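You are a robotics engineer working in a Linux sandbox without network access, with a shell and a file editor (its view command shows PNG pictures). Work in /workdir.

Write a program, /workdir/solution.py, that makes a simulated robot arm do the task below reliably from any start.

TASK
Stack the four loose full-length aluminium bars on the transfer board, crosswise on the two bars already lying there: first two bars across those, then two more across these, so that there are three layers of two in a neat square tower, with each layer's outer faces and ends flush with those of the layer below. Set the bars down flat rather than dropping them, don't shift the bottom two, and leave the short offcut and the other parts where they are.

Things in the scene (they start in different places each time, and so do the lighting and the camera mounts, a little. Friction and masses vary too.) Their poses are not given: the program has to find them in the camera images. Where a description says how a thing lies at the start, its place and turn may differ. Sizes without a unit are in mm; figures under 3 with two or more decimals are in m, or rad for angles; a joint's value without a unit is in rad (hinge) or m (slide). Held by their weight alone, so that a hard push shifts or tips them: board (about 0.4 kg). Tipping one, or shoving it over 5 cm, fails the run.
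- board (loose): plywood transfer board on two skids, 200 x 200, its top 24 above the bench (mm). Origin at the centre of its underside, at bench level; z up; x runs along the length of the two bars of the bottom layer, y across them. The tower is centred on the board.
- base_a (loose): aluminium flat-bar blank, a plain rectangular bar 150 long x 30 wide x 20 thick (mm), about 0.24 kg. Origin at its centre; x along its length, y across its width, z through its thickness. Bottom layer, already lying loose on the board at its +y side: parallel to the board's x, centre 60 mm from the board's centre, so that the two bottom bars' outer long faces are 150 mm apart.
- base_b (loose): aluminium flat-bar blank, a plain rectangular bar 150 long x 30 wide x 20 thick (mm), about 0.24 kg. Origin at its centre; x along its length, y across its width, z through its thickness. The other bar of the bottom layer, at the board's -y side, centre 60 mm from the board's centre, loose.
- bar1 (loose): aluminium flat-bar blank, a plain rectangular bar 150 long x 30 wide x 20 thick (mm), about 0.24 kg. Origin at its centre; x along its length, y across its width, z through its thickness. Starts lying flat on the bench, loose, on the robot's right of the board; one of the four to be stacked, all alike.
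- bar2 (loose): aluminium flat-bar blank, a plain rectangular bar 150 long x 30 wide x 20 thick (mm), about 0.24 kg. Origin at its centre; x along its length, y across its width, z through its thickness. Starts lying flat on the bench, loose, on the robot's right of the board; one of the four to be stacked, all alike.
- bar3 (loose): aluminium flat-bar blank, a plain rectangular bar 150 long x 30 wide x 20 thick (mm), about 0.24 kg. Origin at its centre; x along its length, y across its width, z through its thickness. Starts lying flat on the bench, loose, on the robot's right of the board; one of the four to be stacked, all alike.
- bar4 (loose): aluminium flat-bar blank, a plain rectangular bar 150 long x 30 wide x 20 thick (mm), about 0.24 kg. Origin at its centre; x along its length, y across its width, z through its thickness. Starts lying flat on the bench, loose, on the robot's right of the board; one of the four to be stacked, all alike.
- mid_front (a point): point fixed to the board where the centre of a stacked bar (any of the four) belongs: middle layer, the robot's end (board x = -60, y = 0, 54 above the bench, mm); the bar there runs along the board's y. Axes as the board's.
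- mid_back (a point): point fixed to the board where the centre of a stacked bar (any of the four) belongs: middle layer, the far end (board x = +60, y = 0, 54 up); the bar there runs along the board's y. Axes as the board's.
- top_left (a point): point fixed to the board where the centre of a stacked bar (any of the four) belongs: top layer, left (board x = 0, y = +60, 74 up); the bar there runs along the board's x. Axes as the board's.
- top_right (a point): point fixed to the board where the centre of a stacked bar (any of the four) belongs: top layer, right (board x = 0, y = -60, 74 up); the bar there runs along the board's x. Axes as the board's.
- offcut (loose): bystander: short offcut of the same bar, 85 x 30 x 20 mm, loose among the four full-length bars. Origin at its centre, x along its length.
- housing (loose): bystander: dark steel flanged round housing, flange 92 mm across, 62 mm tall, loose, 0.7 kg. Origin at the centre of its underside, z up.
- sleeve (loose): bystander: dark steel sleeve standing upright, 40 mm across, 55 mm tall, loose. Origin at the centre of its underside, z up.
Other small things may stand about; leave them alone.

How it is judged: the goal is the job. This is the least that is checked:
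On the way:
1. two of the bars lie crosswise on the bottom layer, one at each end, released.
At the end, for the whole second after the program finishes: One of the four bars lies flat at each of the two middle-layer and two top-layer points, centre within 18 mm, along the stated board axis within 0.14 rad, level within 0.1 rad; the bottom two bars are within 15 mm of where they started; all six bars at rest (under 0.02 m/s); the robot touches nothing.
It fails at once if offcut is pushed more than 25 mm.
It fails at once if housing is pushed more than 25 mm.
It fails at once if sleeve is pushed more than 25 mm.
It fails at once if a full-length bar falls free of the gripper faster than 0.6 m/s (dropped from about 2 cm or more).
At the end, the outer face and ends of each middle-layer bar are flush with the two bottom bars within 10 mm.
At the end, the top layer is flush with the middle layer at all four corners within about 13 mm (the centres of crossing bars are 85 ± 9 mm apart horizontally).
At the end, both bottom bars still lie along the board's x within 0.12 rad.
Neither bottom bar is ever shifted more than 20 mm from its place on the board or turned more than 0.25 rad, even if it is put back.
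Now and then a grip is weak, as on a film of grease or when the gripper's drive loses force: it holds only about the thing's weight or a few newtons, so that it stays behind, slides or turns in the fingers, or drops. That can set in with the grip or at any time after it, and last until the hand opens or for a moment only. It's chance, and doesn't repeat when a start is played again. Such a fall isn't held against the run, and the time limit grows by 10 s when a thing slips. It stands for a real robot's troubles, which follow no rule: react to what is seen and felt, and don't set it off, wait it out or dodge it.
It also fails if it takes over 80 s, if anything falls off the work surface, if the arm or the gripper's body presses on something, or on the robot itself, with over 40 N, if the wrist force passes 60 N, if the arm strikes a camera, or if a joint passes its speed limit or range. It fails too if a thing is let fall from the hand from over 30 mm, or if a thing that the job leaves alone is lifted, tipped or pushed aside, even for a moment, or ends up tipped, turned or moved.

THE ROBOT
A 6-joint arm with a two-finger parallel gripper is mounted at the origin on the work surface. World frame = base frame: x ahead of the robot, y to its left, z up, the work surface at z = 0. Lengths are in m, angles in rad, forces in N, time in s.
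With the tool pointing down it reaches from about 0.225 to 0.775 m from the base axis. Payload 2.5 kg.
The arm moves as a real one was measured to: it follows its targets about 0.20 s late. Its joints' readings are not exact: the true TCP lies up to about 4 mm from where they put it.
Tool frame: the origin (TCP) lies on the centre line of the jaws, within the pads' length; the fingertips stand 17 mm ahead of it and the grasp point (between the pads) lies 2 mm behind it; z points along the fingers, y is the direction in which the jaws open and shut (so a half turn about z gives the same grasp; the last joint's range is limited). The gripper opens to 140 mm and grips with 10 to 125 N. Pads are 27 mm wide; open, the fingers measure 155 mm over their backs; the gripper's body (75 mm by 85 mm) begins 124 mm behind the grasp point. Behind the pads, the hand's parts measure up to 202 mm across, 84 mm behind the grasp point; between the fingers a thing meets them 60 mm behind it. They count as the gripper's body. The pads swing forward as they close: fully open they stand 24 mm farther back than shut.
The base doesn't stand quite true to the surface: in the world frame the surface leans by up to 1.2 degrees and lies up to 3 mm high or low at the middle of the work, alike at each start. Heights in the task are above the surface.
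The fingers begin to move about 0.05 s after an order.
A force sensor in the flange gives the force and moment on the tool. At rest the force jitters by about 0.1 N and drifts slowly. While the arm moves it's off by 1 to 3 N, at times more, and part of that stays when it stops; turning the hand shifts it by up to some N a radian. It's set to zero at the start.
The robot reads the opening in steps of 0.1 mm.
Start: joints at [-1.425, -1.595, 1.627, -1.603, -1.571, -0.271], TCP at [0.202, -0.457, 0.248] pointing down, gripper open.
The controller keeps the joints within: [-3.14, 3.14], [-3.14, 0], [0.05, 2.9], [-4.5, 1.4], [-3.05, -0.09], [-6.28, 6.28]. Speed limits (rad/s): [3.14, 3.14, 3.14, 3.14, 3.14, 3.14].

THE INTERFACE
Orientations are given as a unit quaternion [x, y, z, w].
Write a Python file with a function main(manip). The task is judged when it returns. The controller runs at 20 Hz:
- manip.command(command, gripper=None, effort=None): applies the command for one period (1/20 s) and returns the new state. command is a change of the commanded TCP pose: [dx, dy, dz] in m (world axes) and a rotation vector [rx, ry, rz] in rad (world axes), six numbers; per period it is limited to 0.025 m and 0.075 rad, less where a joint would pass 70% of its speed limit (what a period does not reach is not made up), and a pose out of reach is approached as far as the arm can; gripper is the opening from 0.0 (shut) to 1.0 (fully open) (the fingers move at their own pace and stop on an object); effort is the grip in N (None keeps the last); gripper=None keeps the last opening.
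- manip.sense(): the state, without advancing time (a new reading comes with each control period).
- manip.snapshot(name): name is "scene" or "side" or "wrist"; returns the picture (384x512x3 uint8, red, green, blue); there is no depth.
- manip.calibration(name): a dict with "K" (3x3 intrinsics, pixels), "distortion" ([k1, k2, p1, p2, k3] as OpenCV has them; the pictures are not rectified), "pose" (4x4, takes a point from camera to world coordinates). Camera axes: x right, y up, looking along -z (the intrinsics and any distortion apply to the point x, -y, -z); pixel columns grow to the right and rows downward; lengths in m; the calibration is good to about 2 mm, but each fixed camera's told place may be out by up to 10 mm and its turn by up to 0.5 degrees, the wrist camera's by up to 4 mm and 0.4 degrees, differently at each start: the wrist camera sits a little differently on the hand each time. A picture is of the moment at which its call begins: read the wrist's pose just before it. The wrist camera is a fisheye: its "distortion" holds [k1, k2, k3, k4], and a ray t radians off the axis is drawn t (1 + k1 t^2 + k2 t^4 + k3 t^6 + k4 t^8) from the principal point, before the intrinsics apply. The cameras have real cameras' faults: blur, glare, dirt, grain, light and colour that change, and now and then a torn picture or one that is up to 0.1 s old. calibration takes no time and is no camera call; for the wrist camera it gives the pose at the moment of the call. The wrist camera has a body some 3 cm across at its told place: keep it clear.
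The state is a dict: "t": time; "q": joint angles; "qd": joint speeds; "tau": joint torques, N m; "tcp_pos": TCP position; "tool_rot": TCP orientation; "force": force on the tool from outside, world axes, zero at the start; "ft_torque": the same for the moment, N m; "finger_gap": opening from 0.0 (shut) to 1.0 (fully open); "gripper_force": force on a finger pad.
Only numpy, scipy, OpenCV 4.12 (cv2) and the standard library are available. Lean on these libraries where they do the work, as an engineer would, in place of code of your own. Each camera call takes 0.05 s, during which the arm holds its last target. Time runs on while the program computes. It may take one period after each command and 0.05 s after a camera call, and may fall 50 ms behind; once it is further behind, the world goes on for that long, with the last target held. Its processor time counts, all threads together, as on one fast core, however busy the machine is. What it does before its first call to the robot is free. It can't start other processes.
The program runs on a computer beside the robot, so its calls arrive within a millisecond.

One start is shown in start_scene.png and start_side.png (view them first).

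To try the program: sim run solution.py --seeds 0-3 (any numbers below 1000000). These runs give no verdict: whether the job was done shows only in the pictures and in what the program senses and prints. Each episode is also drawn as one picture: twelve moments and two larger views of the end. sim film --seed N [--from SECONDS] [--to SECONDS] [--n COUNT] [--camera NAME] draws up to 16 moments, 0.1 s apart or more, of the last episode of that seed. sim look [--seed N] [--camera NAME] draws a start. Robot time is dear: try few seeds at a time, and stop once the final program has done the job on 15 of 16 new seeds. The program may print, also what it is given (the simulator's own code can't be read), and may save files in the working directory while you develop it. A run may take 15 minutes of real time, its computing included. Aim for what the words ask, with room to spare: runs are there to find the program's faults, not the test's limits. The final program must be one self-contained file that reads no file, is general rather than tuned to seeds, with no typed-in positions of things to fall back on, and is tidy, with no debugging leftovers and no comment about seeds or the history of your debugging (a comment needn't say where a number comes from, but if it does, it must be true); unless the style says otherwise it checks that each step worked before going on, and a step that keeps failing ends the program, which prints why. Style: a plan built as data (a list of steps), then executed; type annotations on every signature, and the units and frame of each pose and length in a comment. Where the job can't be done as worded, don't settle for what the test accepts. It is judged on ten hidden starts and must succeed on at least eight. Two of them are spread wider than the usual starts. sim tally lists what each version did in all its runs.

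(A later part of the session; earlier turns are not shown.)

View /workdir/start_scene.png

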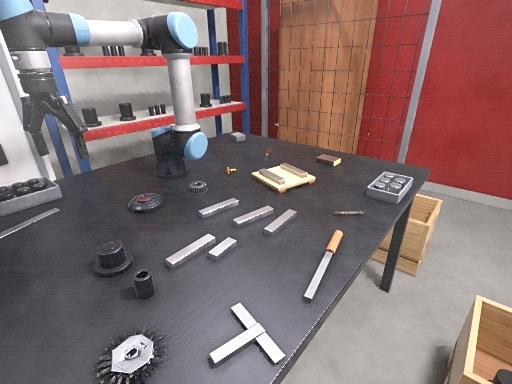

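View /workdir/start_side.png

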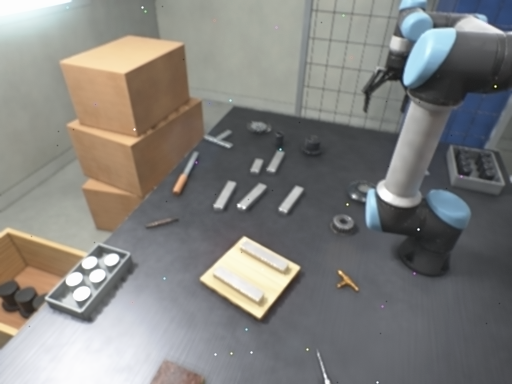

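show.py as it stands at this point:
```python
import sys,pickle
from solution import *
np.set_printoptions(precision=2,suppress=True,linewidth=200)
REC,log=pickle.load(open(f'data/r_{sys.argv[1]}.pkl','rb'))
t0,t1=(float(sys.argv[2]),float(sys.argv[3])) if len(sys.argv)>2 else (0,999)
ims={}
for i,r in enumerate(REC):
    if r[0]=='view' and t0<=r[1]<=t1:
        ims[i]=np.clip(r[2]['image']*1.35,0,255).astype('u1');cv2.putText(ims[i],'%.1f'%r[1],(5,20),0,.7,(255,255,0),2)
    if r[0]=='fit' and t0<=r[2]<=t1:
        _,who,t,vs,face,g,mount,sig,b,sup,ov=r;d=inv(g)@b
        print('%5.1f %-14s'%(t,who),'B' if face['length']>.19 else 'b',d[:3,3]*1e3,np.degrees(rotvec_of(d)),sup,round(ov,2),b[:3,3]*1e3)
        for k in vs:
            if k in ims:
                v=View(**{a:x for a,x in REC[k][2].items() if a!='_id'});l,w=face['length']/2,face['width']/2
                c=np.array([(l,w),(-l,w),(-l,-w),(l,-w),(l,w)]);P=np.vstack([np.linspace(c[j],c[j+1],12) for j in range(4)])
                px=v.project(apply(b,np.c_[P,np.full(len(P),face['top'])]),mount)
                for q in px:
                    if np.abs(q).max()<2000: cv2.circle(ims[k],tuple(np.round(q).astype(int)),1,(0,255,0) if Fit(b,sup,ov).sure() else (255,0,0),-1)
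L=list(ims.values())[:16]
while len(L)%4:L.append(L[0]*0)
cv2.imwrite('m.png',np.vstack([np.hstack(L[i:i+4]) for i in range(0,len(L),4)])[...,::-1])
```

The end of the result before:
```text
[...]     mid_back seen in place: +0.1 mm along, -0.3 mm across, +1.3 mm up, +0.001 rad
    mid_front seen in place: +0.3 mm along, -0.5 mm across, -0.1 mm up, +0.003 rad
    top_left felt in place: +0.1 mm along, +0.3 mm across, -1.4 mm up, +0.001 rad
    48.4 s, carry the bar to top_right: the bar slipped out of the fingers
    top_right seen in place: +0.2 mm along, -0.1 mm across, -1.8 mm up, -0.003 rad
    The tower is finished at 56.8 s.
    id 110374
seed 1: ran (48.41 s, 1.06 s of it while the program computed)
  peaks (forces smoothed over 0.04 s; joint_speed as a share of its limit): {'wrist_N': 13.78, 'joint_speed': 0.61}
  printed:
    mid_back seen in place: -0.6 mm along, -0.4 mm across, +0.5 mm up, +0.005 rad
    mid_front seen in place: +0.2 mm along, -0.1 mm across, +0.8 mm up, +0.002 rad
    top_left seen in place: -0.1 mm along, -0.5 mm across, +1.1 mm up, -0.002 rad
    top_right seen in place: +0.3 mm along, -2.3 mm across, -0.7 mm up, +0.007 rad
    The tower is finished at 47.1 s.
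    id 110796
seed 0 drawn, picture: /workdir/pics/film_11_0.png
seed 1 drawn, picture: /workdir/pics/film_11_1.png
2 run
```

View /workdir/pics/film_11_0.png

```bash
cd /workdir; python3 show.py 110796; python3 show.py 110374; python3 show.py 110374 18 99 >/dev/null
```

View /workdir/m.png

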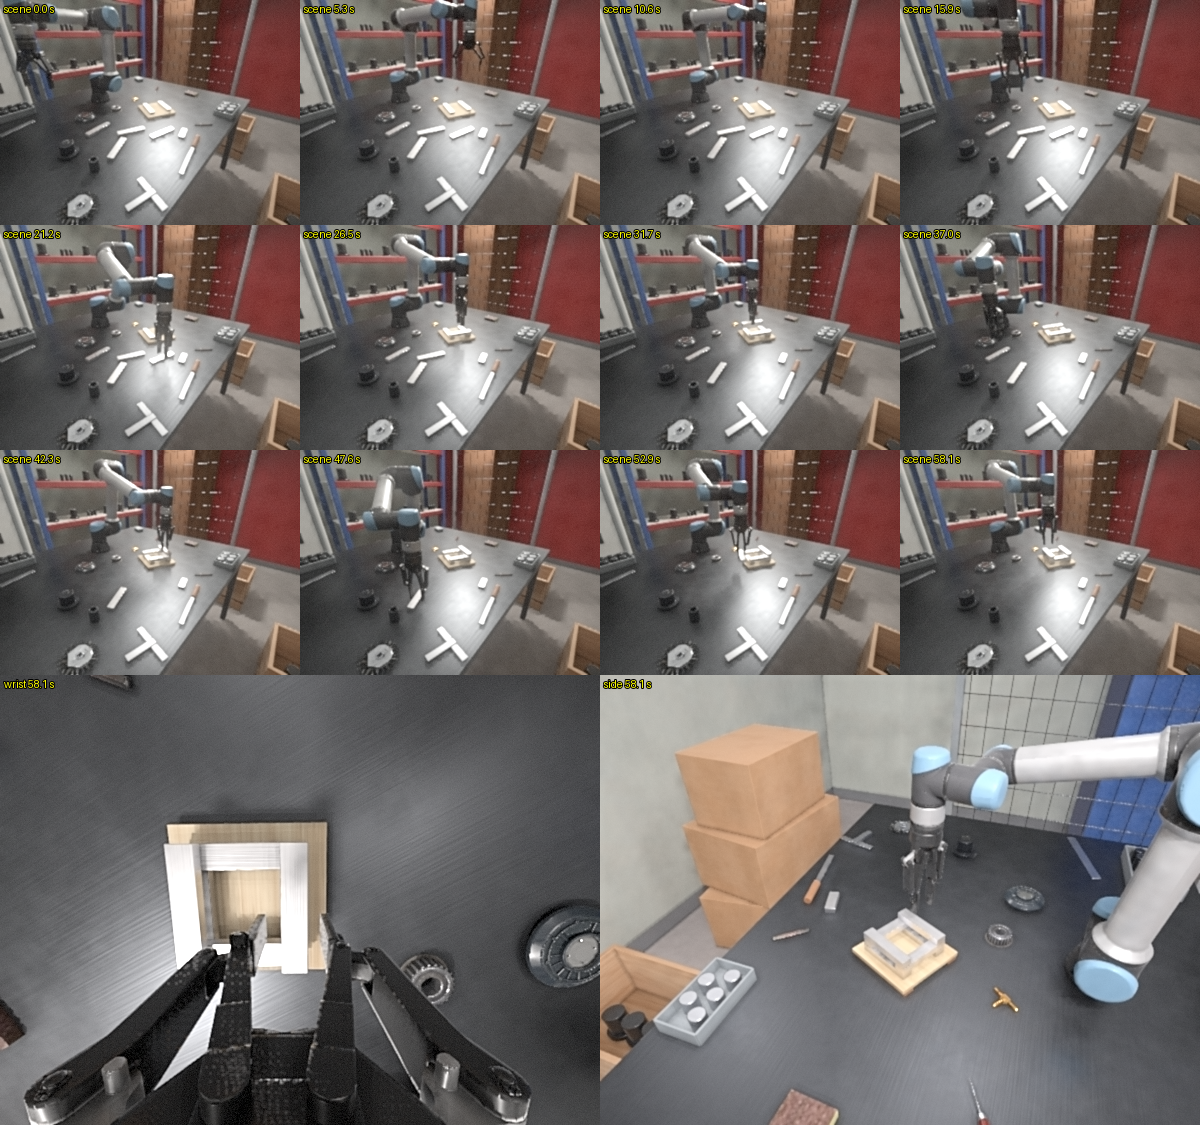

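```text
  8.8 <genexpr>      B [0. 0. 0.] [0. 0. 0.] [1. 1. 1. 1.] 1.0 [473.25 306.45   2.81]
  8.8 <genexpr>      b [0. 0. 0.] [0. 0. 0.] [1. 1. 1. 0.] 1.0 [ 408.22 -362.61    9.95]
  8.8 <genexpr>      b [0. 0. 0.] [-0. -0.  0.] [1. 1. 1. 1.] 1.0 [ 507.36 -125.24    9.98]
  8.8 <genexpr>      b [0. 0. 0.] [-0. -0. -0.] [1. 1. 1. 1.] 1.0 [ 697.5  -141.63    7.41]
  8.8 <genexpr>      b [0. 0. 0.] [-0. -0. -0.] [1. 1. 0. 1.] 1.0 [645.1  22.7   9. ]
  8.8 fit_bottom     b [-1.75 -0.21 -0.16] [-0.   0.  -0.9] [0.83 1.   0.97 0.  ] 0.95 [446.4  359.49  37.3 ]
  8.8 fit_bottom     b [-0.01 -1.82 -0.14] [ 0.    0.   -0.32] [1. 1. 1. 1.] 1.0 [500.26 250.44  36.01]
  8.8 fit_bottom     b [ 1.42 -1.14 -0.14] [-0.   -0.    0.76] [1.   0.92 0.39 0.  ] 0.47 [527.43 330.3   36.1 ]
  8.8 fit_bottom     b [0.33 0.21 0.06] [-0.    0.    0.93] [1.   1.   0.   0.39] 0.48 [419.86 280.25  37.43]
  8.9 fit_bottom     b [-1.75 -0.21 -0.16] [-0.   0.  -0.9] [0.83 1.   0.97 0.  ] 0.95 [446.4  359.49  37.3 ]
  8.9 fit_bottom     b [-0.01 -1.82 -0.14] [ 0.    0.   -0.32] [1. 1. 1. 1.] 1.0 [500.26 250.44  36.01]
 11.6 close_look     b [-0.91 -0.49 -0.52] [ 0.   -0.01 -0.13] [1. 1. 1. 1.] 1.0 [644.6   23.62   8.49]
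 13.3 measure_held   b [-0.47 -0.36  0.07] [ 0.   -0.   -0.55] [1.   0.75 1.   0.62] 0.82 [644.53  24.04   8.98]
 15.4 measure_held   b [-0.11 -0.36  0.12] [0.   0.03 0.3 ] [1.   1.   0.86 0.25] 0.7 [528.06 329.39  86.08]
 15.4 measure_board  B [0.12 0.4  0.11] [ 0.   -0.   -0.13] [1.  1.  0.2 1. ] 0.9 [473.18 306.86   2.93]
 18.3 measure_board  B [-0.02 -0.11  0.13] [ 0.01 -0.01  0.05] [1.   1.   0.86 1.  ] 0.98 [473.21 306.75   3.06]
 18.3 inspect        b [ 0.58  0.01 -0.19] [-0.    0.    0.36] [1.   1.   1.   0.64] 0.87 [528.64 329.95  56.95]
 20.3 close_look     b [-0.16 -0.3  -0.46] [ 0.   -0.01  0.09] [1. 1. 1. 1.] 1.0 [ 507.05 -125.1     9.53]
 22.0 measure_held   b [-0.25 -0.31 -0.19] [ 0.   -0.05 -0.48] [1.   1.   1.   0.62] 0.86 [ 507.06 -125.03    9.74]
 24.4 measure_held   b [0.18 0.39 0.13] [0.   0.05 0.18] [1.   1.   0.5  0.62] 0.73 [419.84 279.37  90.  ]
 24.4 measure_board  B [-0.08 -0.24  0.47] [-0. -0. -0.] [1. 1. 0. 1.] 0.9 [473.25 306.5    3.52]
 27.2 measure_board  B [-0.16 -0.35  0.12] [ 0.   -0.   -0.03] [1.   1.   0.86 1.  ] 0.98 [473.26 306.12   3.64]
 27.2 inspect        b [ 0.06 -0.51  0.24] [-0.    0.02  0.06] [1.   0.75 1.   1.  ] 0.97 [419.1  279.58  59.03]
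 29.4 close_look     b [-1.61 -0.28 -1.15] [ 0.   -0.03 -0.04] [1. 1. 1. 1.] 1.0 [ 698.08 -140.1     6.26]
 31.1 measure_held   b [-0.5  -0.69 -0.18] [ 0.   -0.05 -0.4 ] [1.   0.75 1.   0.57] 0.81 [ 697.98 -139.41    6.5 ]
 34.0 measure_held   b [-0.24  0.76  0.18] [-0.    0.06 -0.23] [1.   1.   1.   0.71] 0.9 [449.43 357.9   91.04]
 34.0 measure_board  B [-0.08  1.01  0.28] [ 0.   -0.01  0.01] [0.2 1.  1.  1. ] 0.91 [472.76 306.99   3.93]
 36.5 measure_board  B [-0.07 -0.31  0.12] [-0.   -0.    0.02] [0.57 1.   1.   1.  ] 0.93 [472.83 306.68   4.05]
 36.5 inspect        b [0.37 0.83 1.64] [-0.    0.05 -0.07] [1.   1.   1.   0.82] 0.93 [448.43 358.9   79.76]
 39.5 close_look     b [ 0.52 -1.17 -0.63] [ 0.   -0.01 -0.11] [1. 1. 1. 1.] 1.0 [ 407.28 -363.49    9.33]
 41.2 measure_held   b [-0.07 -0.35 -0.28] [ 0.   -0.06 -0.49] [1.   1.   1.   0.62] 0.86 [ 407.15 -363.8     9.47]
 44.3 measure_held   b [1.44 0.18 0.3 ] [-0.    0.08 -0.6 ] [0.75 1.   0.83 0.75] 0.82 [499.94 250.56 110.51]
 44.3 measure_board  B [ 0.64 -0.43 -0.05] [-0.    0.    0.11] [1.   0.   0.14 1.  ] 0.62 [473.59 306.57   3.98]
 47.1 measure_board  B [-1.62  1.82  1.47] [ 0.01 -0.01 -0.05] [1.   0.   0.46 1.  ] 0.7 [471.36 307.51   5.49]
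 47.1 inspect        b [-1.89 -0.44 -1.4 ] [ 0.   -0.02  0.33] [1. 1. 1. 1.] 1.0 [498.39 249.35  78.12]
  8.8 <genexpr>      B [ 0.  0. -0.] [-0. -0.  0.] [0.44 0.41 0.44 0.47] 0.44 [485.88 111.19   1.18]
 18.3 <genexpr>      B [0. 0. 0.] [ 0.  0. -0.] [0.91 0.6  0.71 0.74] 0.75 [485.92 111.16   1.82]
 18.3 <genexpr>      b [0. 0. 0.] [ 0. -0. -0.] [1. 1. 1. 0.] 1.0 [ 387.32 -288.07    8.87]
 18.3 <genexpr>      b [0. 0. 0.] [ 0.  0. -0.] [0.75 1.   1.   0.95] 0.96 [ 597.96 -330.98    5.87]
 18.3 <genexpr>      b [0. 0. 0.] [0. 0. 0.] [1. 1. 1. 1.] 1.0 [685.58 -94.92   7.26]
 18.3 <genexpr>      b [ 0. -0.  0.] [-0.  0. -0.] [0.88 1.   1.   1.  ] 0.98 [ 543.97 -187.73    8.01]
 18.3 fit_bottom     b [0.63 1.47 0.33] [ 0.  -0.   0.7] [1.   0.   0.63 0.  ] 0.64 [515.8  164.76  36.34]
 18.4 fit_bottom     b [0.13 1.53 0.11] [-0.   -0.   -1.11] [1.   0.   0.55 1.  ] 0.73 [458.95  59.15  35.72]
 18.4 fit_bottom     b [ 2.24 -0.01 -0.  ] [-0.   -0.   -0.03] [0.12 1.   0.   0.  ] 0.18 [434.44 140.99  36.75]
 18.4 fit_bottom     b [1.15 0.33 0.41] [-0.   -0.   -0.24] [0.67 1.   0.   0.41] 0.39 [539.53  83.76  35.3 ]
 18.4 fit_bottom     b [0.63 1.47 0.33] [ 0.  -0.   0.7] [1.   0.   0.63 0.  ] 0.64 [515.8  164.76  36.34]
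 18.4 fit_bottom     b [0.13 1.53 0.11] [-0.   -0.   -1.11] [1.   0.   0.55 1.  ] 0.73 [458.95  59.15  35.72]
 20.4 close_look     b [-1.54 -0.46  0.24] [ 0.   -0.    0.14] [1. 1. 1. 1.] 1.0 [685.55 -93.32   7.52]
 22.1 measure_held   b [-0.6  -0.46  0.03] [ 0.   -0.01 -0.37] [1. 1. 1. 1.] 1.0 [685.48 -92.69   7.95]
 23.9 measure_held   b [-0.1  -0.13  0.05] [ 0.   0.  -0.1] [1.   1.   0.71 0.43] 0.73 [540.95  82.84  84.75]
 23.9 measure_board  B [-0.67  0.17  0.67] [-0.01  0.    0.03] [1.   0.36 0.25 1.  ] 0.71 [485.41 111.62   2.5 ]
 26.8 measure_board  B [-0.04 -0.17  0.57] [ 0.01 -0.    0.03] [1.   0.38 1.   1.  ] 0.82 [485.3  111.48   3.07]
 26.8 inspect        b [0.15 0.01 2.23] [-0.    0.03  0.1 ] [1.   1.   0.91 0.64] 0.83 [540.23  83.66  57.45]
 28.3 close_look     b [-0.89 -0.29 -0.29] [ 0.   -0.02  0.01] [1. 1. 1. 1.] 1.0 [ 544.13 -186.8     7.73]
 30.0 measure_held   b [-0.66 -0.43 -0.04] [ 0.   -0.02 -0.3 ] [1. 1. 1. 1.] 1.0 [ 544.34 -186.18    8.08]
 32.1 measure_held   b [-0.24 -0.09  0.05] [ 0.    0.01 -0.17] [1.   1.   0.71 0.29] 0.68 [434.55 139.92  91.19]
 32.1 measure_board  B [-0.31 -0.15  0.59] [-0.   -0.01  0.06] [1.  1.  0.2 1. ] 0.91 [484.96 111.49   3.67]
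 35.3 measure_board  B [-0.12 -0.41  0.35] [0.   0.   0.05] [1. 1. 1. 1.] 1.0 [484.67 111.18   4.02]
 35.3 inspect        b [0.21 0.16 2.12] [-0.    0.03  0.2 ] [1.   1.   1.   0.55] 0.83 [434.02 140.09  58.87]
 37.3 close_look     b [-0.   -0.26  0.54] [0.   0.01 0.03] [1.   0.75 1.   1.  ] 0.97 [ 387.06 -288.09    9.41]
 39.0 measure_held   b [-0.33 -0.26  0.03] [ 0.    0.02 -0.21] [1.   0.   1.   0.71] 0.73 [ 387.03 -288.06    9.83]
 39.0 measure_held   b [-0.65 -0.37  2.86] [ 0.01  3.11 -0.08] [1.   0.   1.   0.86] 0.77 [ 386.93 -287.77   12.66]
 41.6 measure_held   b [ 0.05 -0.52  0.08] [-0.    0.01  0.37] [1.   0.   0.   0.86] 0.45 [514.51 163.3   91.41]
 41.6 measure_held   b [ 0.11 -0.3   0.49] [0.   0.41 0.04] [1.   0.   0.   0.86] 0.45 [514.68 163.46  91.81]
 41.6 measure_board  B [0.86 1.4  0.46] [-0.   -0.   -0.22] [1. 0. 1. 1.] 0.9 [486.1  112.     4.47]
 44.2 measure_board  B [ 0.23 -0.16  0.34] [-0.   -0.   -0.04] [1.   0.33 0.9  1.  ] 0.89 [486.23 111.75   4.8 ]
 44.2 inspect        b [-0.   -0.22  0.21] [ 0.   -0.    0.08] [1.   0.   0.   0.73] 0.4 [516.75 165.01  77.77]
 46.4 close_look     b [-0.24  0.81  0.46] [ 0.    0.   -0.08] [1.   0.   0.91 0.91] 0.8 [ 598.6  -330.43    6.33]
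 48.1 measure_held   b [-0.21 -0.57  0.05] [ 0.    0.   -0.04] [1.   0.   0.71 1.  ] 0.73 [ 598.2  -330.61    6.8 ]
 48.1 measure_held   b [-0.5  -0.54  4.4 ] [ 0.01  2.87 -0.11] [1.   0.   0.71 1.  ] 0.73 [ 598.16 -330.38   11.15]
 49.6 close_look     b [ 0.19 -0.13  0.45] [ 0.    0.   -0.46] [1.   0.   0.91 0.91] 0.8 [ 597.57 -330.4     6.33]
 51.3 measure_held   b [-0.07 -0.54  0.05] [0.   0.   0.02] [1.   0.   0.71 1.  ] 0.73 [ 597.25 -330.7     6.78]
 51.3 measure_held   b [-0.36 -0.46  4.06] [ 0.01  2.83 -0.1 ] [1.   0.   0.71 1.  ] 0.73 [ 597.25 -330.44   10.8 ]
 53.7 measure_held   b [-0.25  0.43  0.1 ] [ 0.    0.03 -0.21] [1.   1.   0.43 0.86] 0.77 [459.97  59.22 109.03]
 53.7 measure_board  B [ 0.3  -0.65 -0.3 ] [ 0.   -0.    0.07] [1.   0.   0.15 1.  ] 0.63 [486.19 111.04   4.49]
 56.8 measure_board  B [ 0.04 -0.12 -0.11] [-0.   -0.   -0.04] [1.   0.57 0.15 1.  ] 0.69 [486.16 110.91   4.38]
 56.8 inspect        b [-0.08 -0.27 -0.16] [ 0.   -0.01 -0.22] [1.   1.   0.64 1.  ] 0.87 [459.74  58.35  76.39]
```

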